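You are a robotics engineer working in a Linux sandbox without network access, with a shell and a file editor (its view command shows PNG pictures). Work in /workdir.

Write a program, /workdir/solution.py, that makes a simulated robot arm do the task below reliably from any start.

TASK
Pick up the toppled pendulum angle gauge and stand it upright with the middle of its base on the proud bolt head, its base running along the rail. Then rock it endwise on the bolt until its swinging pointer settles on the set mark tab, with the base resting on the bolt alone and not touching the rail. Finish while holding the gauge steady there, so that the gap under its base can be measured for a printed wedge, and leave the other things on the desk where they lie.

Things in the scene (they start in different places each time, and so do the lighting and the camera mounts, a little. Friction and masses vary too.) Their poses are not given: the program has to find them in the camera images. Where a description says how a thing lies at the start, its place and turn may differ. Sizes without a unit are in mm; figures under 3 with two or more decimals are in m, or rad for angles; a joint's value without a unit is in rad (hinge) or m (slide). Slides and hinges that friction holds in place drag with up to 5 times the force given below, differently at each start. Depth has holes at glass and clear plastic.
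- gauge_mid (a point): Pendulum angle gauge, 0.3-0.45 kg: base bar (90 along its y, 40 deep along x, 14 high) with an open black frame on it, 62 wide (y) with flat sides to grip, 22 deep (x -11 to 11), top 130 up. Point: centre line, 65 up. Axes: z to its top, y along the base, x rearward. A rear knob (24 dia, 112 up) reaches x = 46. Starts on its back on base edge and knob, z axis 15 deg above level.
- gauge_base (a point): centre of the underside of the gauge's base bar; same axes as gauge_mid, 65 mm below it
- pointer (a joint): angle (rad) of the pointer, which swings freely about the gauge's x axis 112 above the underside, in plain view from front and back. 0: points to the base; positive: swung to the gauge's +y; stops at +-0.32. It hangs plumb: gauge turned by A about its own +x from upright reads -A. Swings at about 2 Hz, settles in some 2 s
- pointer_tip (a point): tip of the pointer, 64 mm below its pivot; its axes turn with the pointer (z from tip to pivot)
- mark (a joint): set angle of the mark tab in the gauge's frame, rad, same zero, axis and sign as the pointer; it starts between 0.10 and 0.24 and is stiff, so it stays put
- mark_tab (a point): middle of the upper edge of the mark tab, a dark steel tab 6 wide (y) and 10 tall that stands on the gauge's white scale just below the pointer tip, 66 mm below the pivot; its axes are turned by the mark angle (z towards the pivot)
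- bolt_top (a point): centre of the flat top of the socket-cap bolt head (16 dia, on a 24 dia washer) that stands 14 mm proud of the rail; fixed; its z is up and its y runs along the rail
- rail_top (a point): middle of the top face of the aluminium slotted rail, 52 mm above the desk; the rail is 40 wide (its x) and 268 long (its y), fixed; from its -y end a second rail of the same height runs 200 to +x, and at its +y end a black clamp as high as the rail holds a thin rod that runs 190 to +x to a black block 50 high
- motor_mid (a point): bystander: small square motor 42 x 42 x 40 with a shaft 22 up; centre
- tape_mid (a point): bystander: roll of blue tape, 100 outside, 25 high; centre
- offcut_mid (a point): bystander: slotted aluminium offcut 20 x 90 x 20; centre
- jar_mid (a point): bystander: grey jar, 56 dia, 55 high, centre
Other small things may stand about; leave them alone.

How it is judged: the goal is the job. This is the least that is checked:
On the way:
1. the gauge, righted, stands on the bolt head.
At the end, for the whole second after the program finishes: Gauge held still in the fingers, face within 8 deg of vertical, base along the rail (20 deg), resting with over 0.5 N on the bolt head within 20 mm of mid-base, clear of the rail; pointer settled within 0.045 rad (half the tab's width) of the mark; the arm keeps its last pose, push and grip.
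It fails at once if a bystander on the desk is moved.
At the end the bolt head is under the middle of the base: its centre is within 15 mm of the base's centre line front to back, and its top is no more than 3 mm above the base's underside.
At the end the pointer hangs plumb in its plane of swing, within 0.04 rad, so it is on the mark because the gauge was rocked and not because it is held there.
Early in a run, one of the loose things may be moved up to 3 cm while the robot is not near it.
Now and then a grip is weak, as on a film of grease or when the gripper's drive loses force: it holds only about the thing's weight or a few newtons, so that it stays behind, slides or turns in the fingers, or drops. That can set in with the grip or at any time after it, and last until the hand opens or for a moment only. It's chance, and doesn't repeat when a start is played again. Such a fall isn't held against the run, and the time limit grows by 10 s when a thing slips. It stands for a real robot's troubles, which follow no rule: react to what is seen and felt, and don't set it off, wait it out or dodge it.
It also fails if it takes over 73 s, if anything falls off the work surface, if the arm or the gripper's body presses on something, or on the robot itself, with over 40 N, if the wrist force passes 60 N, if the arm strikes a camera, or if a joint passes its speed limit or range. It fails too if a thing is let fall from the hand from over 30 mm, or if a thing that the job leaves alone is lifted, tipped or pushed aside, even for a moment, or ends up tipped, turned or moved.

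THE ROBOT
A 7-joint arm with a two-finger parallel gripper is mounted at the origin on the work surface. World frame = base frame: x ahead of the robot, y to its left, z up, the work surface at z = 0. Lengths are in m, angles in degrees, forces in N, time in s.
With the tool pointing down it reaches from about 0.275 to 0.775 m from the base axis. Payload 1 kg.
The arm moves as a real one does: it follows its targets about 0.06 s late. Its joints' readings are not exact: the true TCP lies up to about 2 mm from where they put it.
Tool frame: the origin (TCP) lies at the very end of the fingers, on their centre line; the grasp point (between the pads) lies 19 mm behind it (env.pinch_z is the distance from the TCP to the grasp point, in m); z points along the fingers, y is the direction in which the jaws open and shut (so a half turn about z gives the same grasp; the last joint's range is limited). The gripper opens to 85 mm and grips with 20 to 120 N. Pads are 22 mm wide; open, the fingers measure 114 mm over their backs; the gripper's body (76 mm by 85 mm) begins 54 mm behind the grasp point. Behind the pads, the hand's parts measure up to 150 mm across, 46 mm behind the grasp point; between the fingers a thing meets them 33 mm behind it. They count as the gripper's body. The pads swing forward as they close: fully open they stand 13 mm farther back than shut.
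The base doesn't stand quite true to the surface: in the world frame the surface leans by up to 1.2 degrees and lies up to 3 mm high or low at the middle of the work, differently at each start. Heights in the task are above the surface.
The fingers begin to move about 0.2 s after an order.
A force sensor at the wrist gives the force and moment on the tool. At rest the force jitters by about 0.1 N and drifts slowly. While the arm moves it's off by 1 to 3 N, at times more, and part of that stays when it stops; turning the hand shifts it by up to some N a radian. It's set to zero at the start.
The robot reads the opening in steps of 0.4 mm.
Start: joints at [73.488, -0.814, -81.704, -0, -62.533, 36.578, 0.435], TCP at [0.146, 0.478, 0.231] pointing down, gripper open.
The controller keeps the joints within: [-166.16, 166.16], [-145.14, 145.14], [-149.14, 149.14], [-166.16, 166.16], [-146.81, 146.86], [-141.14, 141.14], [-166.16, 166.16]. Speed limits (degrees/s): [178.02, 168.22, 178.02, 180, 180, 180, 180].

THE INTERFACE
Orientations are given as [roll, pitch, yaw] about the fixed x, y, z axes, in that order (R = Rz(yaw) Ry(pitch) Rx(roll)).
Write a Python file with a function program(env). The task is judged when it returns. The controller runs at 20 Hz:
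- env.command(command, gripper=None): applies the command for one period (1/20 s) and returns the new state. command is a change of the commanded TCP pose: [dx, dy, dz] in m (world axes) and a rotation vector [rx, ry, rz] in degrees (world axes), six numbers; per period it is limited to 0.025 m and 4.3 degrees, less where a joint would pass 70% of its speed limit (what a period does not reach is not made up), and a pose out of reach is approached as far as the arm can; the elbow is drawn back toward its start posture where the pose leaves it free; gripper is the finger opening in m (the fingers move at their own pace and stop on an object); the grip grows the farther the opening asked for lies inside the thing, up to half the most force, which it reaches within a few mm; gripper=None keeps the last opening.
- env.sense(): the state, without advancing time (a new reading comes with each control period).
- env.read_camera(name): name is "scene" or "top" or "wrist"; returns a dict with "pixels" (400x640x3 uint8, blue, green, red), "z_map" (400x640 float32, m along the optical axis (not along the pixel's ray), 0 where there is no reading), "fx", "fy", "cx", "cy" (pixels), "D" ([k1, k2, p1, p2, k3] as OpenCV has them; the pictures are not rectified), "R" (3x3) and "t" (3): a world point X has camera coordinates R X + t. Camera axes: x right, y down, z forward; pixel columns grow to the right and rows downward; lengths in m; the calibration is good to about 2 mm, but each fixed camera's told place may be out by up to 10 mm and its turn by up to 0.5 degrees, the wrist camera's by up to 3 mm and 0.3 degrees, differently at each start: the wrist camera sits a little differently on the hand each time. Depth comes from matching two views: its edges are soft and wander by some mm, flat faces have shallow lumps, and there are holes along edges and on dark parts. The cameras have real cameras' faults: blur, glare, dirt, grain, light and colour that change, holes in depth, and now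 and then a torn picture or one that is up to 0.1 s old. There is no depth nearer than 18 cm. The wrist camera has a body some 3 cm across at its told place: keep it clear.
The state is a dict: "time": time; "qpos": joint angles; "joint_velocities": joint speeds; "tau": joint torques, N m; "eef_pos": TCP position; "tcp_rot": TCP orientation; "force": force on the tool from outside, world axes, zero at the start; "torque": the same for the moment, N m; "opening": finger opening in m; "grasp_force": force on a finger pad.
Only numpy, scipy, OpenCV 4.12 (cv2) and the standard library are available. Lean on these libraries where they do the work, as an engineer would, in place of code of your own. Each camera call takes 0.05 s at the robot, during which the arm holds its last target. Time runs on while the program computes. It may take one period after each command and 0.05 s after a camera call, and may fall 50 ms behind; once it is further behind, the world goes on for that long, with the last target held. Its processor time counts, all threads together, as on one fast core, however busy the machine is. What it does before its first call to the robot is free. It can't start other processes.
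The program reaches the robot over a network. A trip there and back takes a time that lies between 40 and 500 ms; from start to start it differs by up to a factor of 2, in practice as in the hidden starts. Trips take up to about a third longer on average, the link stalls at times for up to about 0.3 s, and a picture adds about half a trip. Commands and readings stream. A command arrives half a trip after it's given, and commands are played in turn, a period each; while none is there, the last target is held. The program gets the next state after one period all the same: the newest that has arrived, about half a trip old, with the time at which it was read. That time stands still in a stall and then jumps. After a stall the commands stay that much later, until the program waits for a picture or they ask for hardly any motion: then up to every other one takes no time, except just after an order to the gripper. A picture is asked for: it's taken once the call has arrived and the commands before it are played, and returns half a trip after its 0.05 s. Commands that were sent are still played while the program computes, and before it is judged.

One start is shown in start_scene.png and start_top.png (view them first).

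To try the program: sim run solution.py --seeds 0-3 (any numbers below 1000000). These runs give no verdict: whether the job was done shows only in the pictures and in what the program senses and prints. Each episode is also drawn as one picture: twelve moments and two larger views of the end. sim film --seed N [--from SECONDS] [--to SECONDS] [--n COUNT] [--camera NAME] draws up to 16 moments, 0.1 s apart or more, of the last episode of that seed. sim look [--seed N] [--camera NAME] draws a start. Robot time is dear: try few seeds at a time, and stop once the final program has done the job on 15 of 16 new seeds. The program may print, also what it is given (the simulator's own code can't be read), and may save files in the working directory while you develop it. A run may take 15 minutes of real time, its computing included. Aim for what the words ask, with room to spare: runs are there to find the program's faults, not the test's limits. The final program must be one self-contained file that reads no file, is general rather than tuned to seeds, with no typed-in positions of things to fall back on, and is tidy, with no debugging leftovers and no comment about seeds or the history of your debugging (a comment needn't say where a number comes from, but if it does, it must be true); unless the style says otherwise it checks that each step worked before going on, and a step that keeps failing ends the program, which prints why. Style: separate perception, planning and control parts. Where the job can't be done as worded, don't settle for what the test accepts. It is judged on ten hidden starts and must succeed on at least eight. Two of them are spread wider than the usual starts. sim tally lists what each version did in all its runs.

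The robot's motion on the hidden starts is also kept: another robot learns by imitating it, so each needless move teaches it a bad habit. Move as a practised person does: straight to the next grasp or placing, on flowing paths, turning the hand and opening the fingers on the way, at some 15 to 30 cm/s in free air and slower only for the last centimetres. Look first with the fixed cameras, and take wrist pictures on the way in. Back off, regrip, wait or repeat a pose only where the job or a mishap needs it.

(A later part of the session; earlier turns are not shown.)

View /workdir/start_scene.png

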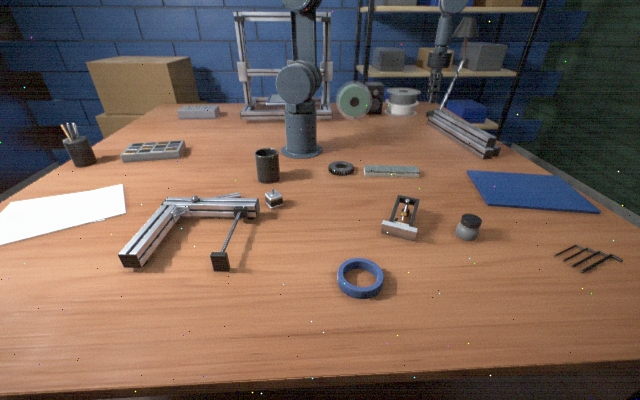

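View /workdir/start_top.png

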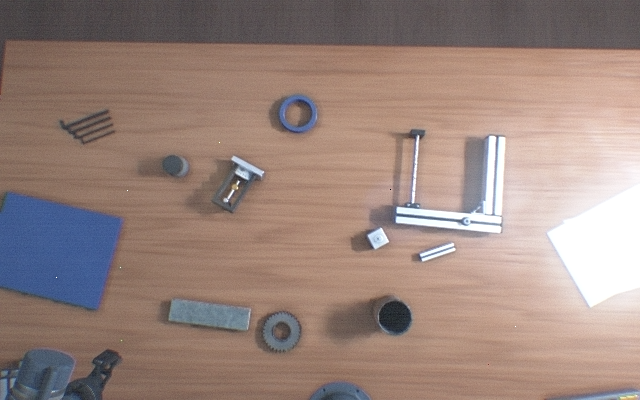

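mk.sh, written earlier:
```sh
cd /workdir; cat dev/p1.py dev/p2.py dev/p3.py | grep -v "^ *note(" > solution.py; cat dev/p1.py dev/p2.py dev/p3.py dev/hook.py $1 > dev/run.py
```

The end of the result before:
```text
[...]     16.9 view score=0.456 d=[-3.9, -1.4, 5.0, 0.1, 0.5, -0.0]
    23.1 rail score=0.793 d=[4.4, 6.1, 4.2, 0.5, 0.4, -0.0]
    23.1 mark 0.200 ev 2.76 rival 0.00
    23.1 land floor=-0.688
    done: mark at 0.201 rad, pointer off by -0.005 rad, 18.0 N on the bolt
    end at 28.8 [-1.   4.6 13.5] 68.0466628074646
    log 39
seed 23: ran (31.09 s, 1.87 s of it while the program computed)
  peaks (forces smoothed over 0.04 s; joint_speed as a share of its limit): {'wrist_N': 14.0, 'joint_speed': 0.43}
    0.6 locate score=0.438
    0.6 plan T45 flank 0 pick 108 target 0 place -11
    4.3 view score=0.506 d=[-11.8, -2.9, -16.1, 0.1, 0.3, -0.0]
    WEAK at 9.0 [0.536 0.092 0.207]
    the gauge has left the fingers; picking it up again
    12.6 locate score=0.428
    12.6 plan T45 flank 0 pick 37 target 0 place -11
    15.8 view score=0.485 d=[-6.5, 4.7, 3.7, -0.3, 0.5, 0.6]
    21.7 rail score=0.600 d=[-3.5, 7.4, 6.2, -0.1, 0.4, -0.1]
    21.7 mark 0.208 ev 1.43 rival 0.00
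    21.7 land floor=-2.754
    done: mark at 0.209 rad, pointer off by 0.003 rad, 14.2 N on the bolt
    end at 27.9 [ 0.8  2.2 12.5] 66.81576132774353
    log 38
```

```bash
cd /workdir && sh dev/mk.sh; wc solution.py; sed -n 1,520p solution.py
```

```bash
cd /workdir && sed -n 521,1000p solution.py
```

```bash
cd /workdir && sed -n 1001,1600p solution.py
```

```text
 1187  6797 54505 solution.py
"""Stand the toppled angle gauge on the bolt head and rock it until its pointer is on the mark.

Parts: shapes, perception, planning, control, and the job that ties them together.
Poses are 4x4 matrices, lengths are in m and angles in rad; shapes are written in mm.
"""
import itertools
from collections import deque, namedtuple
from functools import cached_property

import cv2
import numpy as np
from scipy.interpolate import BSpline
from scipy.ndimage import maximum_filter1d, uniform_filter1d
from scipy.optimize import minimize
from scipy.spatial.transform import Rotation

cv2.setNumThreads(1)
MM = 1e-3
DEG = np.pi / 180
inv = np.linalg.inv


class Failure(Exception):
    """A step cannot be done, and the program ends."""


class Mishap(Exception):
    """A step went wrong, and the gauge has to be picked up afresh."""


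class Lost(Mishap):
    """The gauge is not where it was thought to be, and has to be searched for."""


# ======================================================================== shapes

def pose(x=0.0, y=0.0, z=0.0, yaw=0.0, pitch=0.0, roll=0.0):
    """A shift and the turn Rz(yaw) Rx(roll) Ry(pitch); arrays give a stack of poses."""
    values = np.stack(np.broadcast_arrays(x, y, z, yaw, roll, pitch), -1).astype(float)
    flat = values.reshape(-1, 6)
    T = np.tile(np.eye(4), (len(flat), 1, 1))
    T[:, :3, 3] = flat[:, :3]
    T[:, :3, :3] = Rotation.from_euler("ZXY", flat[:, 3:]).as_matrix()
    return T.reshape(values.shape[:-1] + (4, 4))


def coordinates(T):
    """The arguments of pose() that give T."""
    yaw, roll, pitch = Rotation.from_matrix(T[:3, :3]).as_euler("ZXY")
    return np.r_[T[:3, 3], yaw, pitch, roll]


def turned(T, vectors):
    return vectors @ np.swapaxes(T[..., :3, :3], -1, -2)


def placed(T, points):
    return turned(T, points) + T[..., None, :3, 3]


def about(point, T):
    """The motion T, with its turn made about a point."""
    return pose(*point) @ T @ pose(*-np.asarray(point))


def wrapped(angle):
    return (angle + np.pi) % (2 * np.pi) - np.pi


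class Solid:
    """A union of boxes, each given as (x0, x1, y0, y1, z0, z1)."""

    def __init__(self, *boxes):
        self.boxes = boxes
        self.low, self.high = np.array(boxes, float).reshape(-1, 3, 2).transpose(2, 0, 1) * MM
        self.corners = MM * np.array([corner for box in boxes for corner in
                                      itertools.product(box[:2], box[2:4], box[4:])])

    def distances(self, points):
        """Signed distance of each point from each box."""
        gap = np.maximum(self.low - points[..., None, :], points[..., None, :] - self.high)
        return np.linalg.norm(np.maximum(gap, 0), axis=-1) + np.minimum(gap.max(-1), 0)

    def distance(self, points):
        return self.distances(points).min(-1)

    def hides(self, eye, points):
        """Whether the solid stands between the eye and each point."""
        ray = (eye - points)[:, None] + 1e-9
        a = (self.low + 0.2 * MM - points[:, None]) / ray
        b = (self.high - 0.2 * MM - points[:, None]) / ray
        return (np.maximum(np.minimum(a, b).max(-1), 0)
                < np.minimum(np.maximum(a, b).min(-1), 1)).any(-1)

    def edges(self, spacing):
        """Samples of the free edges, as rows of a point and the stretch of edge that it stands for."""
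        found = []
        for k, box in enumerate(self.boxes):
            for first, second in itertools.combinations(
                    itertools.product(box[:2], box[2:4], box[4:]), 2):
                if np.count_nonzero(np.subtract(first, second)) == 1:
                    samples = line(first, second, spacing)
                    others = np.delete(self.distances(samples[:, :3]), k, axis=1)
                    found.append(samples[(others > 0.3 * MM).all(1)])
        return np.vstack(found)


def line(first, second, spacing):
    span = np.subtract(second, first)
    count = max(1, round(np.linalg.norm(span) / spacing))
    points = first + np.outer((np.arange(count) + 0.5) / count, span)
    return np.hstack([points * MM, np.tile(span / count * MM, (count, 1))])


def circle(centre, radius, axis, count):
    angle = np.arange(count) * 2 * np.pi / count
    outward = np.insert(np.c_[np.cos(angle), np.sin(angle)], axis, 0, axis=1)
    along = np.insert(np.c_[-np.sin(angle), np.cos(angle)], axis, 0, axis=1)
    return np.hstack([centre + radius * outward, along * 2 * np.pi * radius / count]) * MM


def moved(T, edges):
    return np.concatenate([placed(T, edges[:, :3]), turned(T, edges[:, 3:])], -1)


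# The gauge, from the middle of the underside of its base.
FRAME = Solid((-20, 20, -45, 45, 0, 14), (-11, 11, -31, -23, 14, 130), (-11, 11, 23, 31, 14, 130),
              (-11, 11, -23, 23, 121, 130), (-3, 2, -23, 23, 14, 36))
GAUGE = Solid(*FRAME.boxes, (-13, 32, -5, 5, 107, 121), (32, 46, -9, 9, 102, 122))
GAUGE_EDGES = np.vstack([FRAME.edges(4), circle((-13.5, 0, 112), 6.5, 0, 12),
                         circle((46, 0, 112), 12, 0, 20), circle((32, 0, 112), 12, 0, 12)]
                        + [line((32, y, 112), (46, y, 112), 2.5) for y in (-12, 12)])
GAUGE_SHADOW = Solid((-30, 80, -31, 31, 0, 130), (-30, 60, -45, 45, 0, 14))  # as it lies on its back
FRAME_WIDTH, FRAME_DEPTH = 62 * MM, 22 * MM
PIVOT = np.array([0, 0, 112]) * MM
BOB = np.array([-4.5, 0, 68]) * MM
POINTER_EDGES = np.vstack([circle(BOB / MM, 8, 0, 20)]
                          + [line((-2, y, low), (-2, y, high), 2) for y in (-2, 2)
                             for low, high in ((48, 59), (77, 104))])
TAB_LINE = line((-2.5, 0, 38.5), (-2.5, 0, 45.5), 1)[:, :3]
OVER_TAB = line((2.5, 0, 49), (2.5, 0, 52), 1)[:, :3]
MARKS = np.arange(0.088, 0.254, 0.004)


def resting(pitch, turn=0.0):
    """The gauge turned about its length and tipped, touching the desk with its middle over
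    the origin."""
    T = pose(pitch=pitch) @ pose(z=-65 * MM, yaw=turn)
    return pose(z=-placed(T, FRAME.corners)[:, 2].min()) @ T


ON_BACK = resting(np.arctan2(100, 26))
UPRIGHT = resting(0.0)
# After a fall it may also lie on its face or a side, or lean on something.
FALLEN = [resting(pitch * DEG, turn * DEG) for pitch, turn in (
    (93, 180), (97, 90), (97, -90), (60, 0), (45, 0), (30, 0), (70, 180), (50, 180),
    (85, 30), (85, -30))]

# The rail, from the middle of its top face.
RAIL_HEIGHT = 52 * MM
RAIL = Solid((-20, 20, -134, 134, -52, 0), (20, 222, -130, -90, -52, 0), (20, 33, 72, 108, -30, 0),
             (33, 206, 86, 94, -19, -11), (206, 220, 73, 107, -52, -2))
RAIL_EDGES = np.vstack(
    [line((x, -130, 0), (x, 130, 0), 8) for x in (-20, -4, 4, 20)]
    + [line((22, y, 0), (222, y, 0), 8) for y in (-130, -114, -106, -90)]
    + [line((-20, y, 0), (20, y, 0), 4) for y in (-130, 130)]
    + [line((222, -130, 0), (222, -90, 0), 3), line((33, 72, 0), (33, 108, 0), 4),
       line((220, 73, -2), (220, 107, -2), 3)]
    + [line((35, y, -15), (204, y, -15), 10) for y in (86, 94)])
BOLT_HEIGHT = 14 * MM
BOLT_RADIUS = 8 * MM
BOLT_EDGES = np.vstack([circle((0, 0, 2), 12, 2, 24), circle((0, 0, 14), 8, 2, 16)])

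# The hand in the tool frame: the room that it takes, and what it hides from the wrist camera.
HAND = Solid((-12, 12, 40, 58, -50, -5), (-12, 12, -58, -40, -50, -5), (-20, 20, -75, 75, -125, -52),
             (-38, 38, -43, 43, -230, -73), (52, 92, -34, 6, -165, -125))
HAND_SHADE = Solid((-12, 12, 32, 58, -50, -3), (-12, 12, -58, -32, -50, -3),
                   (-19, 19, 29, 75, -110, -48), (-19, 19, -75, -29, -110, -48),
                   (-19, 19, 18, 29, -110, -68), (-19, 19, -29, -18, -110, -68),
                   (-17, 17, -45, 45, -130, -83))
PAD = np.array([0, 0, -24]) * MM  # the middle of the pads when they hold the gauge


# ======================================================================== perception

Fit = namedtuple("Fit", "pose score support", defaults=[0.0])
FAIR_MATCH = 0.3  # an edge score below this is not believed
CLEAR_MATCH = 0.45  # and above this no better match is looked for


class Picture:
    """One camera picture. `mount`, for the wrist camera, is the tool's pose in its frame."""

    def __init__(self, shot, mount=None):
        self.view = np.eye(4)
        self.view[:3, :3], self.view[:3, 3] = shot["R"], shot["t"]
        self.eye = inv(self.view)[:3, 3]
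        self.tool = None if mount is None else inv(self.view) @ mount
        self.focus = np.array([shot["fx"], shot["fy"]])
        self.centre = np.array([shot["cx"], shot["cy"]])
        self.pixels, self.depth = shot["pixels"], shot["z_map"]
        if np.any(shot["D"]):
            K = np.array([[shot["fx"], 0, shot["cx"]], [0, shot["fy"], shot["cy"]], [0, 0, 1]])
            maps = cv2.initUndistortRectifyMap(K, shot["D"], None, K, self.depth.shape[::-1],
                                               cv2.CV_32FC1)
            self.pixels = cv2.remap(self.pixels, *maps, cv2.INTER_LINEAR)
            self.depth = cv2.remap(self.depth, *maps, cv2.INTER_NEAREST)

    @cached_property
    def cloud(self):
        v, u = np.nonzero(self.depth)
        rays = np.c_[(np.c_[u, v] - self.centre) / self.focus, np.ones(len(u))]
        return placed(inv(self.view), rays * self.depth[v, u, None])

    @cached_property
    def edge_field(self):
        """Colour edges as doubled-angle vectors, about 1 long on the crest of any clear edge."""
        image = cv2.GaussianBlur(self.pixels.astype(np.float32), (0, 0), 0.7)
        gx, gy = (cv2.Sobel(image, -1, *order, scale=1 / 8) for order in ((1, 0), (0, 1)))
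        xx, yy, xy = (cv2.transform(p, np.ones((1, 3))) for p in (gx * gx, gy * gy, gx * gy))
        grain = 4 * np.median((xx + yy)[::4, ::4]) + 10
        strongest = cv2.dilate(xx + yy, np.ones((3, 3))) + grain
        return np.dstack([xx - yy, 2 * xy]) / strongest[..., None]

    def project(self, points):
        local = placed(self.view, points)
        return local[..., :2] / np.maximum(local[..., 2:], 0.01) * self.focus + self.centre

    def shows(self, points, *solids):
        """Which points are in the picture, and hidden by neither the hand nor a (solid, pose)."""
        uv = self.project(points)
        seen = ((uv > 2) & (uv < np.array(self.depth.shape[::-1]) - 3)).all(1)
        if self.tool is not None:
            solids += ((HAND_SHADE, self.tool),)
        for solid, T in solids:
            seen &= ~solid.hides(placed(inv(T), self.eye[None])[0], placed(inv(T), points))
        return seen

    def visible(self, edges, T, *solids):
        return edges[self.shows(placed(T, edges[:, :3]), *solids)]

    def drawn(self, edges, poses):
        """Where edge samples fall in the picture, and their stretches in pixels."""
        local = moved(self.view @ poses, edges)
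        depth = np.maximum(local[..., 2:3], 0.01)
        flat = local[..., :2] / depth
        return (flat * self.focus + self.centre,
                (local[..., 3:5] - flat * local[..., 5:]) / depth * self.focus)

    def matcher(self, blur=0.0):
        """A function that tells how well edges, at each of some poses, lie on the picture's."""
        field = self.edge_field
        if blur:
            field = cv2.GaussianBlur(field, (0, 0), blur)

        def match(edges, poses):
            uv, stretch = self.drawn(edges, poses)
            du, dv = stretch[..., 0], stretch[..., 1]
            length = np.hypot(du, dv) + 1e-6
            found = cv2.remap(field, np.float32(uv).reshape(-1, len(edges), 2), None,
                              cv2.INTER_LINEAR).reshape(uv.shape)
            along = (found[..., 0] * (dv * dv - du * du) - found[..., 1] * 2 * du * dv) / length
            return along.sum(-1) / length.sum(-1)
        return match


def lattice(*axes):
    return np.stack(np.meshgrid(*axes, indexing="ij"), -1).reshape(-1, len(axes))


def span(reach, step):
    return np.arange(-round(reach / step), round(reach / step) + 1) * step


def polish(score, start, steps):
    """Climb a score from a start, with first steps of the given sizes."""
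    simplex = np.vstack([np.zeros(len(start)), np.eye(len(start))])
    best = minimize(lambda u: -score(start + u * steps), simplex[0], method="Nelder-Mead",
                    options=dict(initial_simplex=simplex, xatol=0.08, fatol=0.002, maxfev=220))
    return start + best.x * steps, -best.fun


def fit_edges(picture, edges, solid, place, tries, steps, blur, others=()):
    """Fit a shape whose pose is place(*values): try the given values, then polish the best.
    The support is how much more edge, in pixels, the fit explains than chance would."""
    def in_view(values):
        T = place(*values)
        return picture.visible(edges, T, (solid, T), *others)

    values = tries.mean(0)
    shown = in_view(values)
    if len(shown) < 30:
        return Fit(place(*values), 0.0)
    coarse, sharp = picture.matcher(blur), picture.matcher()
    rough = coarse(shown[::max(1, len(shown) * len(tries) // 250000)], place(*tries.T))
    best = tries[np.argsort(-rough)[:30]]
    shown = in_view(best[0])
    if len(shown) < 30:
        return Fit(place(*values), 0.0)
    values = best[np.argmax(coarse(shown, place(*best.T)))]
    for match, scale in ((coarse, 1.0), (sharp, 0.5)):
        values, score = polish(lambda v: match(shown, place(*v)), values, np.multiply(steps, scale))
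    length = np.linalg.norm(picture.drawn(shown, place(*values))[1], axis=1).sum()
    return Fit(place(*values), score, (score - 0.15) * length)


def find_desk(picture, fallback):
    """The pose of the desk's surface, fitted to the flat part of what lies in the arm's reach."""
    points = picture.cloud[::7]
    points = points[(np.abs(points - (0.53, 0, 0)) < (0.33, 0.5, 0.04)).all(1)
                    & (np.linalg.norm(points - picture.eye, axis=1) < 0.4 + picture.eye[2])]
    if len(points) < 500:
        return fallback
    terms = np.c_[points[:, :2], np.ones(len(points))]
    plane = np.array([0, 0, np.median(points[:, 2])])
    for band in (0.02, 0.01, 0.006, 0.004):
        flat = np.abs(terms @ plane - points[:, 2]) < band
        plane = np.linalg.lstsq(terms[flat], points[flat, 2], rcond=None)[0]
    return pose(z=plane[2], pitch=-np.arctan(plane[0]), roll=np.arctan(plane[1]))


class HeightMap:
    """Heights above the desk, on a grid over the arm's reach."""
    CELL = 4 * MM
    CORNER = np.array([0.16, -0.68])
    SIZE = (190, 340)

    def __init__(self, picture, desk):
        self.desk = desk
        points = placed(inv(desk), picture.cloud)
        cells = np.round((points[:, :2] - self.CORNER) / self.CELL).astype(int)
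        keep = ((cells >= 0) & (cells < self.SIZE)).all(1) & (np.abs(points[:, 2] - 0.07) < 0.085)
        index = np.ravel_multi_index(cells[keep].T, self.SIZE)
        count, total = (np.bincount(index, weights, np.prod(self.SIZE)).reshape(self.SIZE)
                        for weights in (None, points[keep, 2]))
        self.known = np.float32(count > 0)
        self.height = np.float32(total / np.maximum(count, 1))

    def erase(self, points):
        """Flatten what is no higher than the given world points, which are known things."""
        points = placed(inv(self.desk), points)
        cells = np.clip(np.round((points[:, :2] - self.CORNER) / self.CELL).astype(int),
                        0, np.subtract(self.SIZE, 1))
        tops = np.zeros_like(self.height)
        np.maximum.at(tops, tuple(cells.T), points[:, 2] + 10 * MM)
        self.height[self.height < cv2.dilate(tops, np.ones((5, 5)))] = 0

    def obstacles(self):
        """World points on the tops of all things that stand on the desk."""
        cells = np.argwhere(cv2.medianBlur(self.height, 3) > 12 * MM)
        return placed(self.desk, np.c_[cells * self.CELL + self.CORNER, self.height[tuple(cells.T)]])

    def matches(self, solid, rest, headings, count):
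        """The places (x, y, heading) where a resting solid best explains the heights."""
        outline = placed(rest, solid.corners)
        reach = int(np.linalg.norm(outline[:, :2], axis=1).max() / self.CELL) + 4
        side = 2 * reach + 1
        shape = np.zeros((side, side), np.float32)
        grid = (lattice(np.arange(side), np.arange(side)) - reach) * self.CELL
        grid = grid[np.all((grid > outline[:, :2].min(0)) & (grid < outline[:, :2].max(0)), 1)]
        eye = placed(inv(rest), np.array([[0, 0, 100.0]]))[0]
        for level in np.arange(4 * MM, outline[:, 2].max(), 8 * MM):
            under = solid.hides(eye, placed(inv(rest), np.c_[grid, np.full(len(grid), level)]))
            shape[tuple(np.round(grid[under] / self.CELL).astype(int).T + reach)] += 8 * MM
        shape = cv2.GaussianBlur(shape, (0, 0), 1.0)
        window = cv2.dilate(np.float32(shape > 4 * MM), np.ones((5, 5)))
        planes = [cv2.copyMakeBorder(self.known * self.height ** power, *[reach] * 4,
                                     cv2.BORDER_CONSTANT) for power in (1, 2)]
        found = []
        for heading in headings:
            turn = cv2.getRotationMatrix2D((reach, reach), heading / DEG, 1)
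            expected, mask = (cv2.warpAffine(p, turn, (side, side)) for p in (shape, window))
            overlap = cv2.matchTemplate(planes[0], expected, cv2.TM_CCORR)
            energy = cv2.matchTemplate(planes[1], mask, cv2.TM_CCORR)
            likeness = 2 * overlap / (energy + np.sum(expected ** 2))
            _, best, _, cell = cv2.minMaxLoc(likeness)
            found.append((best, *(np.array(cell[::-1]) * self.CELL + self.CORNER), heading))
        distinct = []
        for likeness, *spot in sorted(found, reverse=True):
            if likeness > 0.65 and all(np.hypot(*np.subtract(spot, old)[:2]) > 0.03
                                      or abs(wrapped(spot[2] - old[2])) > 25 * DEG
                                      for old in distinct):
                distinct.append(spot)
        return distinct[:count]


def search_gauge(picture, heights, rests):
    """Find the gauge anywhere on the desk; gives the fit and how it rests."""
    fits = [(Fit(pose(), 0.0), None)]
    for rest in rests:
        for x, y, heading in heights.matches(GAUGE, rest, np.arange(0, 360, 15) * DEG, 2):
            tries = lattice(x + span(9 * MM, 3 * MM), y + span(9 * MM, 3 * MM),
                            heading + span(12 * DEG, 4 * DEG))
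            fit = fit_edges(picture, GAUGE_EDGES, GAUGE,
                            lambda u, v, yaw: heights.desk @ pose(u, v, 0, yaw) @ rest,
                            tries, (2 * MM, 2 * MM, 2 * DEG), 0.7)
            fits.append((fit, rest))
    return max(fits, key=lambda entry: entry[0].support)


def refine_gauge(picture, desk, gauge, rest):
    """Find the resting gauge in a close picture; it may lie some cm from where it was."""
    x, y, _, heading, _, _ = coordinates(inv(desk) @ gauge @ inv(rest))
    tries = lattice(x + span(52 * MM, 4 * MM), y + span(52 * MM, 4 * MM),
                    heading + span(15 * DEG, 5 * DEG))
    fit = fit_edges(picture, GAUGE_EDGES, GAUGE, lambda u, v, yaw: desk @ pose(u, v, 0, yaw) @ rest,
                    tries, (2 * MM, 2 * MM, 2 * DEG), 1.5)
    return fit if fit.score > CLEAR_MATCH else loosen(picture, fit)


def loosen(picture, fit):
    """Let a fit of the gauge tilt and rise, as it may where it leans on something."""
    tries = lattice(*[span(4 * MM, 4 * MM)] * 3, *[span(10 * DEG, 5 * DEG)] * 3)
    for _ in range(2):
        start = fit.pose
        other = fit_edges(picture, GAUGE_EDGES, GAUGE,
                          lambda *values: start @ about((0, 0, 65 * MM), pose(*values)),
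                          tries, (2 * MM,) * 3 + (2 * DEG,) * 3, 1.2)
        if other.support < 1.12 * fit.support:
            break
        fit = other
    return fit


def search_rail(picture, heights):
    spots = heights.matches(RAIL, pose(z=RAIL_HEIGHT), span(70 * DEG, 5 * DEG), 1)
    if not spots:
        return Fit(pose(), 0.0)
    x, y, heading = spots[0]
    tries = lattice(x + span(10 * MM, 2 * MM), y + span(10 * MM, 2 * MM),
                    heading + span(4 * DEG, DEG))
    return fit_edges(picture, RAIL_EDGES, RAIL,
                     lambda u, v, yaw: heights.desk @ pose(u, v, RAIL_HEIGHT, yaw),
                     tries, (MM, MM, 0.5 * DEG), 0.7)


def refine_rail(picture, desk, rail, gauge):
    """Find the rail in a wrist picture, past the held gauge."""
    x, y, _, heading, _, _ = coordinates(inv(desk) @ rail)
    tries = lattice(x + span(27 * MM, 3 * MM), y + span(27 * MM, 3 * MM),
                    heading + span(1.5 * DEG, 1.5 * DEG))
    return fit_edges(picture, RAIL_EDGES, RAIL,
                     lambda u, v, yaw: desk @ pose(u, v, RAIL_HEIGHT, yaw),
                     tries, (2 * MM, 2 * MM, 0.5 * DEG), 1.2, [(GAUGE, gauge)])


def find_bolt(picture, rail):
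    """How far along the rail the bolt is: a bump in the depth with rings in the picture."""
    along = span(115 * MM, 0.5 * MM)
    points = placed(inv(rail), picture.cloud)
    points = points[(np.abs(points[:, 0]) < 10 * MM) & (np.abs(points[:, 1]) < 125 * MM)
                    & (np.abs(points[:, 2]) < 25 * MM)]
    if len(points) < 50:
        return Fit(pose(), 0.0)
    weights = np.exp(-0.5 * ((points[:, 1] - along[:, None]) / (6 * MM)) ** 2)
    bump = weights @ (points[:, 2] - np.median(points[:, 2])) / (weights.sum(1) + 1)
    score = picture.matcher()(BOLT_EDGES, rail @ pose(y=along)) + 0.5 * bump / BOLT_HEIGHT
    return Fit(pose(y=along[np.argmax(score)], z=BOLT_HEIGHT), score.max())


def track_held(picture, grip):
    """The held gauge's pose in the tool frame; between flat pads it can only slide and pitch."""
    def place(x, y, z, pitch):
        return picture.tool @ about(PAD, pose(pitch=pitch)) @ along @ pose(x, y, z) @ inv(along) @ grip

    # Axes in the tool frame with y across the pads and z toward the gauge's top.
    along = pose(pitch=np.arctan2(grip[0, 2], grip[2, 2]))
    steps = (MM, 0.7 * MM, MM, DEG)
    near = lattice(span(2 * MM, MM), span(3 * MM, MM), span(2 * MM, 2 * MM), span(2 * DEG, DEG))
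    fit = fit_edges(picture, GAUGE_EDGES, GAUGE, place, near, steps, 0.8)
    if fit.score < CLEAR_MATCH:
        match, found = picture.matcher(1.5), []
        for pitch in np.arange(-30, 100, 3) * DEG * np.sign(along[0, 2]):
            T = place(0, 0, 0, pitch)
            shown = picture.visible(GAUGE_EDGES[::3], T, (GAUGE, T))
            if len(shown) > 15:
                tries = lattice(span(9 * MM, 3 * MM), [0], np.arange(-33, 13, 3) * MM, [pitch])
                scores = match(shown, place(*tries.T))
                length = np.linalg.norm(picture.drawn(shown, T)[1], axis=1).sum()
                found.append(((scores.max() - 0.08) * length, *tries[np.argmax(scores)]))
        found.sort(reverse=True)
        rivals = [fit_edges(picture, GAUGE_EDGES, GAUGE, place, values + near[::2], steps, 0.8)
                  for rough, *values in found[:4] if rough > 0.8 * found[0][0]
                  and (abs(values[3]) > 4 * DEG or np.linalg.norm(values[:3]) > 5 * MM)]
        fit = max([fit._replace(support=1.15 * fit.support)] + rivals, key=lambda f: f.support)
    return fit._replace(pose=inv(picture.tool) @ fit.pose)


def swung(angles):
    return about(PIVOT, pose(roll=angles))


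def faces(picture, gauge):
    """Whether the camera sees the gauge's scale from far enough out of its plane to read it."""
    sight = placed(inv(gauge), picture.eye[None])[0] - TAB_LINE.mean(0)
    return abs(sight[0]) > 0.45 * np.linalg.norm(sight)


def tab_evidence(picture, gauge):
    """For each of MARKS, how much a patch of the tab's size stands out from what is seen to
    both its sides and above it. Hue counts more than brightness, which shadows change."""
    angles = MARKS[0] + np.arange(-16, len(MARKS) + 16) * (MARKS[1] - MARKS[0])
    points = placed(gauge @ swung(angles), np.vstack([TAB_LINE, OVER_TAB]))
    shown = picture.shows(points[16:-16].reshape(-1, 3), (GAUGE, gauge))
    if not faces(picture, gauge) or shown.mean() < 0.6:
        return np.zeros(len(MARKS))
    strip = cv2.remap(picture.pixels, np.float32(picture.project(points)), None, cv2.INTER_CUBIC)
    blue, green, red = np.log(strip + 20.0).transpose(2, 0, 1)
    colour = np.dstack([green, 2.5 * (red - blue)])
    patch = uniform_filter1d(colour, 15, axis=0)[16:-16]
    inside, above = patch[:, :len(TAB_LINE)], patch[:, len(TAB_LINE):].mean(1, keepdims=True)
    beside = uniform_filter1d(colour[:, :len(TAB_LINE)], 3, axis=0)
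    left, right, up = inside - beside[2:-30], inside - beside[30:-2], inside - above
    agreement = np.min([np.sum(a * b, axis=2).mean(1)
                        for a, b in ((left, right), (left, up), (right, up))], axis=0)
    greyer = (left + right)[..., 1].mean(1) < 0
    return np.sqrt(np.maximum(agreement, 0)) * np.where(greyer, 1, 0.4)


def likeliest_mark(evidence):
```

```text
    """The middle of the highest peak in the evidence."""
    near = np.abs(MARKS - MARKS[np.argmax(evidence)]) < 0.03
    return np.average(MARKS, weights=near * np.maximum(evidence - 0.6 * evidence.max(), 0))


def read_pointer(picture, gauge, expected):
    """The pointer's angle, near the one expected, and how well it matches the picture."""
    T = gauge @ swung(expected)
    shown = picture.visible(POINTER_EDGES, T, (GAUGE, gauge))
    if not faces(picture, gauge) or len(shown) < 0.6 * len(POINTER_EDGES):
        return expected, 0.0
    angles = expected + span(0.1, 0.002)
    scores = picture.matcher(0.7)(shown, gauge @ swung(angles))
    return angles[np.argmax(scores)], scores.max()


# ======================================================================== planning
# A "key" is a tool pose as six coordinates of pose(), counted from the tool pointing down.
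# Its yaw is not wrapped, so a path between keys also says which way round the hand turns.

DOWN = np.diag([1.0, -1, -1, 1])
# The arm: each joint's axis, and the step from it to the next joint.
JOINT_AXES = np.array([(0, 0, 1), (0, 1, 0), (0, -1, 0), (0, 0, 1), (0, -1, 0), (0, 1, 0), (0, 0, 1)])
JOINT_STEPS = MM * np.array([(0, 7.8, 289), (0, 0, 292), (0, 0, 431.2), (0, -11.6, 0),
                             (0, 0, 131.4), (0, 0, 312.4), (0, 0, 0)])
JOINT_RANGE = np.array([166.16, 145.14, 149.14, 166.16, 146.81, 141.14, 166.16]) * DEG
HOME = np.array([73.488, -0.814, -81.704, 0, -62.533, 36.578, 0.435]) * DEG
PERIOD = 0.05
TURN_SPEED = 70 * DEG
JOINT_SPEED = 95 * DEG
HOVER = 35 * MM
LIFT = 30 * MM

# A way to hold the gauge. The hand comes at its face (flank 0), its back (pi) or one of its
# sides, and leans from there toward its top. The wrist camera is toward the gauge's top
# (side 1) or toward its base (side -1).
Hold = namedtuple("Hold", "flank lean side")
Plan = namedtuple("Plan", "hold pick_yaw target place_yaw")


def holds(flanks, leans):
    return [Hold(flank * DEG, lean * DEG, side)
            for flank, lean, side in itertools.product(flanks, leans, (1, -1))]


WORKING_HOLDS = holds([0], range(30, 70, 5))
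REGRIP_HOLDS = holds([0], (15, 30, 45)) + holds((90, 180, 270), (30, 45))


def key_of(tool, near_yaw):
    key = coordinates(tool @ DOWN)
    key[3] = near_yaw + wrapped(key[3] - near_yaw)
    return key


def tool_at(keys):
    return pose(*np.moveaxis(keys, -1, 0)) @ DOWN


def raised(key, height):
    return key + (0, 0, height, 0, 0, 0)


def curve(keys, count):
    """Points on a smooth path from the first key to the last, drawn toward those between."""
    degree = min(3, len(keys) - 1)
    knots = np.r_[[0] * degree, np.linspace(0, 1, len(keys) - degree + 1), [1] * degree]
    return BSpline(knots, np.array(keys), degree)(np.linspace(0, 1, count))


def kinematics(joints):
    """Tool positions, rotations and Jacobians for rows of joint angles."""
    turns = Rotation.from_rotvec((joints[..., None] * JOINT_AXES).reshape(-1, 3)).as_matrix()
    turns = turns.reshape(-1, 7, 3, 3)
    R, position = np.eye(3), np.zeros((len(joints), 3))
    axes, origins = [], []
    for k in range(7):
        R = R @ turns[:, k]
        axes.append(R @ JOINT_AXES[k])
        origins.append(position)
        position = position + R @ JOINT_STEPS[k]
    axes, origins = np.stack(axes, 1), np.stack(origins, 1)
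    jacobian = np.concatenate([np.cross(axes, position[:, None] - origins), axes], 2)
    return position, R * (-1, -1, 1), jacobian.transpose(0, 2, 1)


def rehearse(joints, paths):
    """The joint angles that the controller would pass through on each of some paths of keys,
    and how far from its limits, from singular poses and from losing the path the arm stays."""
    q = np.tile(joints, (len(paths), 1))
    track, ease = [], np.full(len(paths), np.inf)
    for tools in tool_at(paths).transpose(1, 0, 2, 3):
        for _ in range(3):
            position, R, J = kinematics(q)
            turn = Rotation.from_matrix(tools[:, :3, :3] @ R.transpose(0, 2, 1)).as_rotvec()
            error = np.hstack([tools[:, :3, 3] - position, turn])
            square = J @ J.transpose(0, 2, 1)
            pull = 0.027 * (HOME - q)[..., None]
            step = J.transpose(0, 2, 1) @ np.linalg.solve(square + 1e-4 * np.eye(6),
                                                          error[..., None] - J @ pull) + pull
            q = q + np.clip(step[..., 0], -0.5, 0.5)
        weakest = np.sqrt(np.abs(np.linalg.eigvalsh(square)[:, 0]))
        ease = np.min([ease, (JOINT_RANGE - np.abs(q)).min(1) / (10 * DEG), (weakest - 0.04) / 0.05,
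                       (q[:, 1] + 65 * DEG) / (15 * DEG),
                       (0.04 - np.linalg.norm(error, axis=1)) / 0.02], axis=0)
        track.append(q)
    return np.stack(track, 1), ease


def timed(keys, joints, speed):
    """One key per control period along the curve, within the speed limits, easing in and out."""
    path = curve(keys, 97)
    track = rehearse(joints, path[None, ::6])[0][0]
    steps = np.diff(path, axis=0)
    needed = np.max([np.linalg.norm(steps[:, :3], axis=1) / speed,
                     np.linalg.norm(steps[:, 3:], axis=1) / TURN_SPEED,
                     np.repeat(np.abs(np.diff(track, axis=0)).max(1), 6) / 6 / JOINT_SPEED], axis=0)
    clock = np.r_[0, np.cumsum(uniform_filter1d(maximum_filter1d(needed, 5), 9) + 1e-6)]
    ramp = min(0.55, 0.2 + clock[-1])
    count = int((clock[-1] + ramp) / PERIOD) + 2
    from_end = (np.minimum(np.arange(count), np.arange(count)[::-1]) + 0.5) * PERIOD
    progress = np.cumsum(np.sin(np.minimum(from_end / ramp, 1) * np.pi / 2) ** 2)
    return np.column_stack([np.interp(progress / progress[-1] * clock[-1], clock, column)
                            for column in path.T])


def is_sideways(hold):
    return abs(np.sin(hold.flank)) > 0.5


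def grip_for(hold):
    """The gauge's pose in the tool frame. The pads take the frame as low as they can without
    its top corner or its knob meeting the hand."""
    if is_sideways(hold):
        x, z = -29 * MM, 85 * MM
    elif hold.flank:
        x, z = -6 * MM, 113 * MM
    else:
        below_top = (22 * MM - 7 * MM * np.cos(hold.lean)) / np.sin(hold.lean)
        x, z = -4 * MM, 130 * MM - min(below_top, 35 * MM)
    hand = pose(yaw=hold.flank) @ pose(x, 0, z, pitch=hold.lean - np.pi / 2) @ DOWN
    return inv(hand @ pose(*-PAD, yaw=0 if hold.side > 0 else np.pi))


def pick_keys(hold, yaw, gauge):
    """Where the hand takes its last look at the gauge, and where it grasps it."""
    grasp = gauge @ inv(grip_for(hold))
    if gauge[2, 2] > 0.7:
        view = grasp @ pose(z=-80 * MM)
    elif hold.flank:
        view = pose(z=75 * MM) @ gauge @ inv(grip_for(hold._replace(lean=20 * DEG)))
    else:
        lean, lower = (18 * DEG, 25 * MM) if hold.side > 0 else (45 * DEG, 5 * MM)
        looking = hold._replace(lean=min(hold.lean, lean))
        view = pose(z=65 * MM) @ gauge @ pose(z=-lower) @ inv(grip_for(looking))
    return key_of(view, yaw), key_of(grasp, yaw)


def stance(seat, rock=0.0, height=0.0):
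    """The gauge's pose over its seat on the bolt, rocked about the rim of the bolt's head."""
    return seat @ pose(z=height) @ about((0, BOLT_RADIUS, 0), pose(roll=-rock))


def carry_keys(start, end, height):
    """Up from the start, across at a height while turning, and down toward the end."""
    def between(share, turn):
        return np.r_[start[:2] + share * (end - start)[:2], height,
                     start[3:] + turn * (end - start)[3:]]
    return [raised(start, 0.55 * (height - start[2])), between(0.02, 0.15), between(0.45, 0.6),
            between(0.93, 1), end]


def carry_height(start, end, obstacles):
    """A height for the tool at which the gauge clears what is on the way, even if it hangs."""
    way = start[:2] + np.linspace(0, 1, 12)[:, None] * (end - start)[:2]
    under = np.linalg.norm(obstacles[:, None, :2] - way, axis=2).min(1) < 0.1
    return max(end[2] + 10 * MM, start[2] + 10 * MM, obstacles[under, 2].max(initial=0) + 0.125)


def hand_room(keys, obstacles):
    """The least distance between the hand and the obstacles over some keys."""
    near = obstacles[np.linalg.norm(obstacles[:, :2] - keys[-1][:2], axis=1) < 0.16]
    return HAND.distance(placed(inv(tool_at(np.array(keys))), near)).min(initial=0.1)


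def yaw_choices(tool):
    """The yaws, whole turns apart, at which the last joint might reach a tool pose."""
    azimuth = np.arctan2(tool[1, 3], tool[0, 3])
    yaw = key_of(tool, azimuth)[3]
    return [yaw + turn for turn in (0, -2 * np.pi, 2 * np.pi) if abs(yaw + turn - azimuth) < 4.0]


def is_steep(tool):
    """Whether the hand points down enough to keep the wrist off the desk."""
    return tool[2, 2] < -np.cos(62 * DEG)


def choose_plan(joints, start, gauge, targets, choices, obstacles, rock):
    """Rehearse the pick, the carry to each target and the rocking for each way to hold the
    gauge. Gives the best plan, or None if the arm can do none of them."""
    plans, paths, costs = [], [], []
    for hold in choices:
        grip = grip_for(hold)
        if not is_steep(gauge @ inv(grip)):
            continue
        # From the top side the camera sees less of the pointer the more the hand leans.
        blindness = 2 + 0.15 * (hold.lean / DEG - 30) if rock and hold.side > 0 else 0
        for pick_yaw in yaw_choices(gauge @ inv(grip)):
            view, grasp = pick_keys(hold, pick_yaw, gauge)
            room = hand_room([view, (view + grasp) / 2, grasp], obstacles)
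            crowding = 0.6 * max(0, 15 - room / MM) + 0.1 * max(0, 35 - room / MM)
            pick = np.vstack([curve([start, raised(view, 0.06), view], 20), curve([view, grasp], 5)])
            for k, target in enumerate(targets):
                if room < 0 or not is_steep(target @ inv(grip)):
                    continue
                for place_yaw in yaw_choices(target @ inv(grip)):
                    down, rocked = (key_of(stance(target, angle) @ inv(grip), place_yaw)
                                    for angle in (0, rock))
                    hover = raised(down, HOVER)
                    carry = carry_keys(grasp, hover, max(hover[2] + 10 * MM, 0.18))
                    plans.append(Plan(hold, pick_yaw, k, place_yaw))
                    paths.append(np.vstack([pick, curve([grasp] + carry, 26),
                                            curve([down, rocked], 6)]))
                    tilt = max(abs(grasp[4]), abs(down[4]))
                    costs.append(blindness + crowding + 0.03 * tilt / DEG)
    if not plans:
        return None
    track, ease = rehearse(joints, np.array(paths))
    seconds = np.abs(np.diff(track, axis=1)).max(2).sum(1) / TURN_SPEED
    costs = np.where(ease < 0.2, np.inf, costs + seconds + 5 * np.maximum(1 - ease, 0))
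    return plans[np.argmin(costs)] if np.isfinite(costs).any() else None


def regrip_poses(desk, gauge, obstacles):
    """Poses at a clear spot near the gauge, turned so that any grasp can be had from them."""
    radius, azimuth = lattice(np.arange(0.46, 0.63, 0.02), np.arange(-35, 45, 2) * DEG).T
    spots = np.c_[radius * np.cos(azimuth), radius * np.sin(azimuth)]
    room = np.linalg.norm(spots[:, None] - obstacles[::3, :2], axis=2).min(1)
    best = np.argmax(4 * np.minimum(room, 0.12) - np.linalg.norm(spots - gauge[:2, 3], axis=1))
    return [desk @ pose(*spots[best], 0, azimuth[best] + turn * DEG) @ rest
            for rest in (ON_BACK, UPRIGHT) for turn in (-120, -60, 60, 120)]


# ======================================================================== control

OPEN = 0.085
SQUEEZE = 8 * MM
FIRM = 25.0  # N on a pad
REST = 2.0  # N
TOUCH = 3.0  # N
PRESS = 8.0  # N


class Arm:
    """Streams keys to the robot and keeps its latest states."""

    def __init__(self, env):
        self.env = env
        self.states = deque([env.sense()], maxlen=3)
        self.key = key_of(self.tool, self.joints[0] - self.joints[6])
        self.held = None  # the width of what is in the fingers
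        self.mount = Picture(env.read_camera("wrist")).view @ self.tool

    @property
    def joints(self):
        return np.asarray(self.states[-1]["qpos"]) * DEG

    @property
    def tool(self):
        T = pose(*self.states[-1]["eef_pos"])
        T[:3, :3] = Rotation.from_euler("xyz", self.states[-1]["tcp_rot"], degrees=True).as_matrix()
        return T

    @property
    def opening(self):
        return self.states[-1]["opening"]

    @property
    def firm(self):
        return self.states[-1]["grasp_force"] > FIRM

    def force(self):
        return np.median([state["force"] for state in self.states], axis=0)

    def step(self, key, gripper=None):
        old, new = tool_at(np.array([self.key, key]))
        turn = Rotation.from_matrix(new[:3, :3] @ old[:3, :3].T).as_rotvec(degrees=True)
        self.states.append(self.env.command(np.r_[key[:3] - self.key[:3], turn], gripper))
        self.key, stride = key, key - self.key
        if self.held and self.opening < self.held - 3.5 * MM:
            self.held = None
            for share in (0.75, 0.5, 0.25):
                self.step(self.key + share * stride)
            raise Mishap("the gauge has left the fingers")

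    def wait(self, seconds):
        for _ in range(round(seconds / PERIOD)):
            self.step(self.key)

    def move(self, keys, speed=0.26, gripper=None, bump=14.0):
        """Follow the curve over the keys. At a sudden force, ease off and return False."""
        felt = deque([self.force()] * 20, maxlen=20)
        for key in timed([self.key] + list(keys), self.joints, speed):
            self.step(key, gripper)
            felt.append(self.force())
            if np.linalg.norm(felt[-1] - np.median(felt, axis=0)) > bump:
                for back in curve([self.key, key_of(self.tool, self.key[3])], 4)[1:]:
                    self.step(back)
                self.wait(0.6)
                return False
        return True

    def grip(self, width):
        """Shut the fingers; tells whether they have something of the given width between them."""
        for _ in range(40):
            self.step(self.key, width - SQUEEZE)
            if self.opening < width + 3 * MM and self.states[0]["opening"] - self.opening < 0.5 * MM:
                break
        self.wait(PERIOD)
        self.held = width if abs(self.opening - width) < 3 * MM else None
        return self.held is not None

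    def release(self):
        self.held = None
        for _ in range(40):
            self.step(self.key, OPEN)
            if self.opening > OPEN - 5 * MM:
                break

    def picture(self, camera):
        self.wait(PERIOD)
        shot = self.env.read_camera(camera)
        self.wait(PERIOD)
        if camera != "wrist":
            return Picture(shot)
        picture = Picture(shot, self.mount)
        # Motion that the controller cut short is not made up, so count on from where the hand is.
        actual = key_of(picture.tool, self.key[3])
        if np.linalg.norm((actual - self.key)[:3]) > 12 * MM or np.abs(actual - self.key)[3:].max() > 4 * DEG:
            self.key = actual
        return picture


class Press:
    """Keeps the held gauge on the bolt with a light push. The joints stick, so the push is
    set as a small depth below the height at which the gauge is felt to rest."""

    def __init__(self, arm, seat, grip):
        self.arm, self.seat, self.grip = arm, seat, grip
        self.free = arm.force()[2]
        self.rock = self.floor = self.lowest = 0.0
        self.depth = 1.5 * MM

    @property
    def load(self):
        return self.arm.force()[2] - self.free

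    @property
    def height(self):
        """How far the base's underside is above the rim of the bolt, by the arm's readings."""
        rim = placed(self.seat, np.array([[0, BOLT_RADIUS, 0]]))
        return -placed(inv(self.arm.tool @ self.grip), rim)[0, 2]

    def key(self, height):
        return key_of(stance(self.seat, self.rock, height) @ inv(self.grip), self.arm.key[3])

    def land(self):
        """Come down on the bolt; tells whether it was felt at its height."""
        height = 2 * MM
        self.arm.move([self.key(max(0.5 * self.height, 6 * MM)), self.key(height)], 0.08, bump=8.0)
        while self.load < TOUCH and self.height > -9 * MM and height > -14 * MM:
            height -= 5 * MM * PERIOD
            self.arm.step(self.key(height))
        self.settle(self.grip)
        return self.load >= TOUCH and abs(self.floor) < 9 * MM

    def settle(self, grip):
        """Take the present height as the one at which the gauge, held like this, rests."""
        self.grip = grip
        self.floor = self.height
        self.lowest = self.floor - 4 * MM

    def rock_to(self, angle, seconds):
        start, count = self.rock, round(seconds / PERIOD)
        for k in range(1, count + 1):
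            self.rock = start + (angle - start) * np.sin(k / count * np.pi / 2) ** 2
            if self.load > REST:
                self.floor += 0.25 * (self.height - self.floor)
            else:
                self.floor -= 2 * MM * PERIOD
            self.floor = max(self.floor, self.lowest)
            self.depth = np.clip(self.depth + 0.012 * MM * (PRESS - self.load), 0.6 * MM, 2.5 * MM)
            self.arm.step(self.key(self.floor - self.depth))


# ======================================================================== the job

class Job:
    """The steps of the task, and what is known so far of the things on the desk."""

    def __init__(self, env):
        self.arm = Arm(env)
        self.aside = self.arm.key
        self.desk = self.rail = self.bolt = self.clutter = None
        self.gauge = self.rest = self.grip = self.chosen = None
        self.searches = 0
        self.evidence = np.zeros(len(MARKS))

    def run(self):
        self.survey()
        for _ in range(7):
            try:
                if self.attempt():
                    return
            except Mishap as mishap:
                print(f"{mishap}; picking it up again")
                self.recover(mishap)
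        raise Failure("the gauge could not be brought to the bolt in seven tries")

    def attempt(self):
        """Do the job, or where no one grasp will do it, set the gauge down for a better one."""
        plan, target, final = self.chosen = self.chosen or self.plan()
        seen = self.gauge
        self.approach(plan)
        if (np.linalg.norm((self.gauge - seen)[:3, 3]) > 25 * MM
                or hand_room(pick_keys(plan.hold, plan.pick_yaw, self.gauge), self.obstacles) < 10 * MM):
            first = plan
            plan, target, final = self.chosen = self.plan()
            if plan.hold.side != first.hold.side or abs(plan.pick_yaw - first.pick_yaw) > 1:
                self.approach(plan)
        self.pick(plan)
        self.chosen = None
        self.carry(target, plan.place_yaw)
        if final:
            self.place(plan)
        else:
            self.set_down(target)
        return final

    def plan(self):
        """A plan, the pose that it brings the gauge to, and whether that is on the bolt."""
        arm = self.arm
        for final in (True, False):
            targets = self.seats() if final else regrip_poses(self.desk, self.gauge, self.obstacles)
            plan = choose_plan(arm.joints, arm.key, self.gauge, targets,
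                               WORKING_HOLDS if final else REGRIP_HOLDS,
                               self.obstacles, MARKS[-1] if final else 0)
            if plan:
                return plan, targets[plan.target], final
        raise Failure("the gauge lies where the hand cannot grasp it")

    @property
    def obstacles(self):
        return placed(self.desk, self.clutter)

    def seats(self):
        """The gauge standing on the bolt, facing one way or the other."""
        return [self.rail @ self.bolt @ pose(yaw=yaw) for yaw in (0, np.pi)]

    # ---- looking

    def survey(self):
        for _ in range(4):
            picture = self.arm.picture("top")
            self.desk = find_desk(picture, None)
            if self.desk is None:
                continue
            heights = HeightMap(picture, self.desk)
            self.rail, rail_score, _ = search_rail(picture, heights)
            self.bolt, bolt_score, _ = find_bolt(picture, self.rail)
            if (rail_score > CLEAR_MATCH and bolt_score > FAIR_MATCH
                    and self.locate(picture, heights, [ON_BACK])):
                points = heights.obstacles()
                others = GAUGE_SHADOW.distance(placed(inv(self.gauge), points)) > 15 * MM
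                self.clutter = placed(inv(self.desk), points[others])
                return
        raise Failure("the top camera does not show the gauge, the rail and the bolt")

    def locate(self, picture, heights, rests):
        (gauge, score, _), rest = search_gauge(picture, heights, rests)
```

```text
        if score < FAIR_MATCH:
            return False
        self.gauge, self.rest = gauge, rest
        return True

    def look_at_gauge(self):
        for _ in range(3):
            picture = self.arm.picture("wrist")
            desk = find_desk(picture, self.desk)
            gauge, score, _ = refine_gauge(picture, desk, self.gauge, self.rest)
            if score > (FAIR_MATCH + CLEAR_MATCH) / 2:
                self.gauge, self.desk = gauge, desk
                self.evidence += tab_evidence(picture, gauge)
                return
        raise Lost("the gauge is not where it was seen")

    def look_at_grip(self):
        """Measure how the gauge sits in the hand. Gives the picture and whether it has slipped."""
        for _ in range(4):
            picture = self.arm.picture("wrist")
            grip, score, _ = track_held(picture, self.grip)
            if score > FAIR_MATCH:
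                x, across, z, _, pitch, _ = coordinates(about(-PAD, grip @ inv(self.grip)))
                slipped = np.hypot(x, z) > 6 * MM or abs(pitch) > 4.5 * DEG
                # Seen end on, the gauge's place is only sure across the frame.
                sure = slipped or faces(picture, picture.tool @ grip)
                self.grip = grip if sure else pose(y=across) @ self.grip
                return picture, slipped
        raise Failure("the wrist camera cannot make out the held gauge")

    def look_at_rail(self):
        for _ in range(3):
            picture, _ = self.look_at_grip()
            desk = find_desk(picture, self.desk)
            rail, score, _ = refine_rail(picture, desk, self.rail, picture.tool @ self.grip)
            if score > FAIR_MATCH:
                self.rail, self.desk = rail, desk
                self.evidence += tab_evidence(picture, picture.tool @ self.grip)
                return
        raise Failure("the wrist camera cannot make out the rail")

    # ---- handling

    def approach(self, plan):
        arm = self.arm
        view, _ = pick_keys(plan.hold, plan.pick_yaw, self.gauge)
        keys = [view]
        if np.linalg.norm((view - arm.key)[:2]) > 0.08 or abs(view[3] - arm.key[3]) > 30 * DEG:
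            above = raised(view, 0.06)
            keys = [raised(arm.key, max(0, above[2] - arm.key[2])), above, view]
        if not arm.move(keys, gripper=OPEN):
            raise Lost("the hand met something on its way to the gauge")
        self.look_at_gauge()

    def pick(self, plan):
        """Grasp the gauge, lift it a little, and see that it has come along."""
        arm = self.arm
        _, grasp = pick_keys(plan.hold, plan.pick_yaw, self.gauge)
        over = np.r_[grasp[:2], arm.key[2:]]
        if not arm.move([over + 0.15 * (grasp - over), over + 0.5 * (grasp - over), grasp], 0.12):
            raise Mishap("the fingers met something beside the gauge")
        if not arm.grip(FRAME_DEPTH if is_sideways(plan.hold) else FRAME_WIDTH):
            raise Mishap("the fingers did not shut on the gauge's frame")
        if not arm.firm:
            raise Mishap("the grip on the gauge is weak")
        # The pads square and centre the gauge; in their plane it stays as it was seen.
        nominal = grip_for(plan.hold)
        x, _, z, _, pitch, _ = coordinates(inv(arm.tool) @ self.gauge @ inv(nominal))
        self.grip = pose(x, 0, z, pitch=pitch) @ nominal
        arm.move([raised(grasp, LIFT)], 0.15, bump=30.0)
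        picture, slipped = self.look_at_grip()
        if slipped or not arm.firm:
            top = np.array([[0, 0, 0.12]])
            rise = (placed(picture.tool @ self.grip, top) - placed(self.gauge, top))[0, 2]
            arm.move([raised(arm.key, -np.clip(rise - 4 * MM, 0, LIFT))], 0.025, bump=7.0)
            raise Mishap("the grip did not hold as the gauge was lifted")
        self.evidence += tab_evidence(picture, picture.tool @ self.grip)

    def carry(self, target, yaw):
        arm = self.arm
        hover = raised(key_of(target @ inv(self.grip), yaw), HOVER)
        for extra in (0, 0.04):
            if arm.move(carry_keys(arm.key, hover, carry_height(arm.key, hover, self.obstacles) + extra)):
                return
            print("the gauge met something on the way; lifting it clear")
            hover = raised(hover, 0.03)
        raise Failure("the way to the bolt is blocked")

    def set_down(self, target):
        arm = self.arm
        picture, slipped = self.look_at_grip()
        target = find_desk(picture, self.desk) @ inv(self.desk) @ target
        down = key_of(target @ inv(self.grip), arm.key[3])
        free = arm.force()[2]
        arm.move([raised(down, HOVER if slipped else 0.015), raised(down, 2 * MM)], 0.08, bump=8.0)
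        while arm.force()[2] - free < TOUCH and arm.key[2] > down[2] - 10 * MM:
            arm.step(raised(arm.key, -6 * MM * PERIOD))
        self.gauge, self.rest = target, UPRIGHT if target[2, 2] > 0.7 else ON_BACK
        self.let_go()

    def let_go(self):
        arm = self.arm
        arm.release()
        back = key_of(tool_at(arm.key) @ pose(z=-45 * MM), arm.key[3])
        arm.move([back, raised(back, 0.035)], 0.2)

    def recover(self, mishap):
        """Open the hand. Unless the gauge was left where it lay, draw back and search for it,
        moving aside if the arm hides it or has misled a search before."""
        arm = self.arm
        if self.chosen and not isinstance(mishap, Lost):
            arm.release()
            return
        self.chosen = None
        self.let_go()
        self.searches += 1
        if self.searches > 3:
            raise Failure(f"{mishap}, after three searches for it")
        for tries in range(min(self.searches - 1, 1), 4):
            if tries == 1:
                arm.move([raised(arm.key, max(0, self.aside[2] - arm.key[2])), self.aside])
            picture = arm.picture("top")
            heights = HeightMap(picture, find_desk(picture, self.desk))
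            heights.erase(placed(heights.desk, self.clutter))
            if self.locate(picture, heights, [ON_BACK, UPRIGHT, *FALLEN]):
                return
        raise Failure("the gauge is not to be found resting on the desk")

    def place(self, plan):
        arm = self.arm
        for _ in range(4):
            self.look_at_rail()
            press = Press(arm, self.seats()[plan.target], self.grip)
            if not press.land():
                print("the bolt was not felt under the base; looking again")
            elif self.rock(press):
                return
            press.rock = 0
            arm.move([raised(arm.key, 8 * MM), press.key(12 * MM)], 0.05)
            arm.wait(0.2)
        raise Failure("the gauge would not stay seated on the bolt")

    def rock(self, press):
        """Rock the standing gauge until the pointer rests on the mark. False if it loses its seat."""
        press.rock_to(0, 0.4)
        if self.evidence.max() < 0.04:
            raise Failure("the mark tab cannot be made out")
        goal = mark = likeliest_mark(self.evidence)
        press.rock_to(goal, 0.5 + 4.5 * goal)
        press.rock_to(goal, 0.3)
        errors = []
        for tries in range(14):
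            press.rock_to(goal, 0.25)
            picture, slipped = self.look_at_grip()
            gauge = picture.tool @ self.grip
            x, y, z, _, pitch, roll = coordinates(inv(stance(press.seat, goal)) @ gauge)
            pointer, score = read_pointer(picture, gauge, goal - roll)
            # Where the hand hides the pointer, it is taken to hang plumb.
            errors.append(mark - (pointer if score > 0.2 else goal - roll))
            if max(abs(x), abs(y), -z) > 8 * MM:
                print("the base has shifted on the bolt; seating it again")
                return False
            if slipped or abs(pitch) > 4 * DEG:
                press.settle(self.grip)
                self.arm.move([press.key(press.floor - press.depth)], 0.03)
                errors = []
            elif press.load < (2 * REST if tries < 4 else REST):
                # A gauge that slides in the fingers rests with no more than its own weight.
                press.settle(self.grip)
                errors = []
            elif len(errors) > 1 and abs(errors[-1] - errors[-2]) < 0.015:
                error = np.mean(errors[-2:])
                if abs(error) < 0.018:
                    print(f"done: mark at {mark:.3f} rad, pointer off by {error:.3f} rad, "
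                          f"{press.load:.1f} N on the bolt")
                    return True
                goal = np.clip(goal + 0.8 * error, mark - 0.04, mark + 0.04)
                press.rock_to(goal, 0.8)
                errors = []
        raise Failure("the pointer would not settle on the mark with the base resting on the bolt")


def program(env):
    try:
        Job(env).run()
    except Failure as failure:
        print(f"stopped: {failure}")
```

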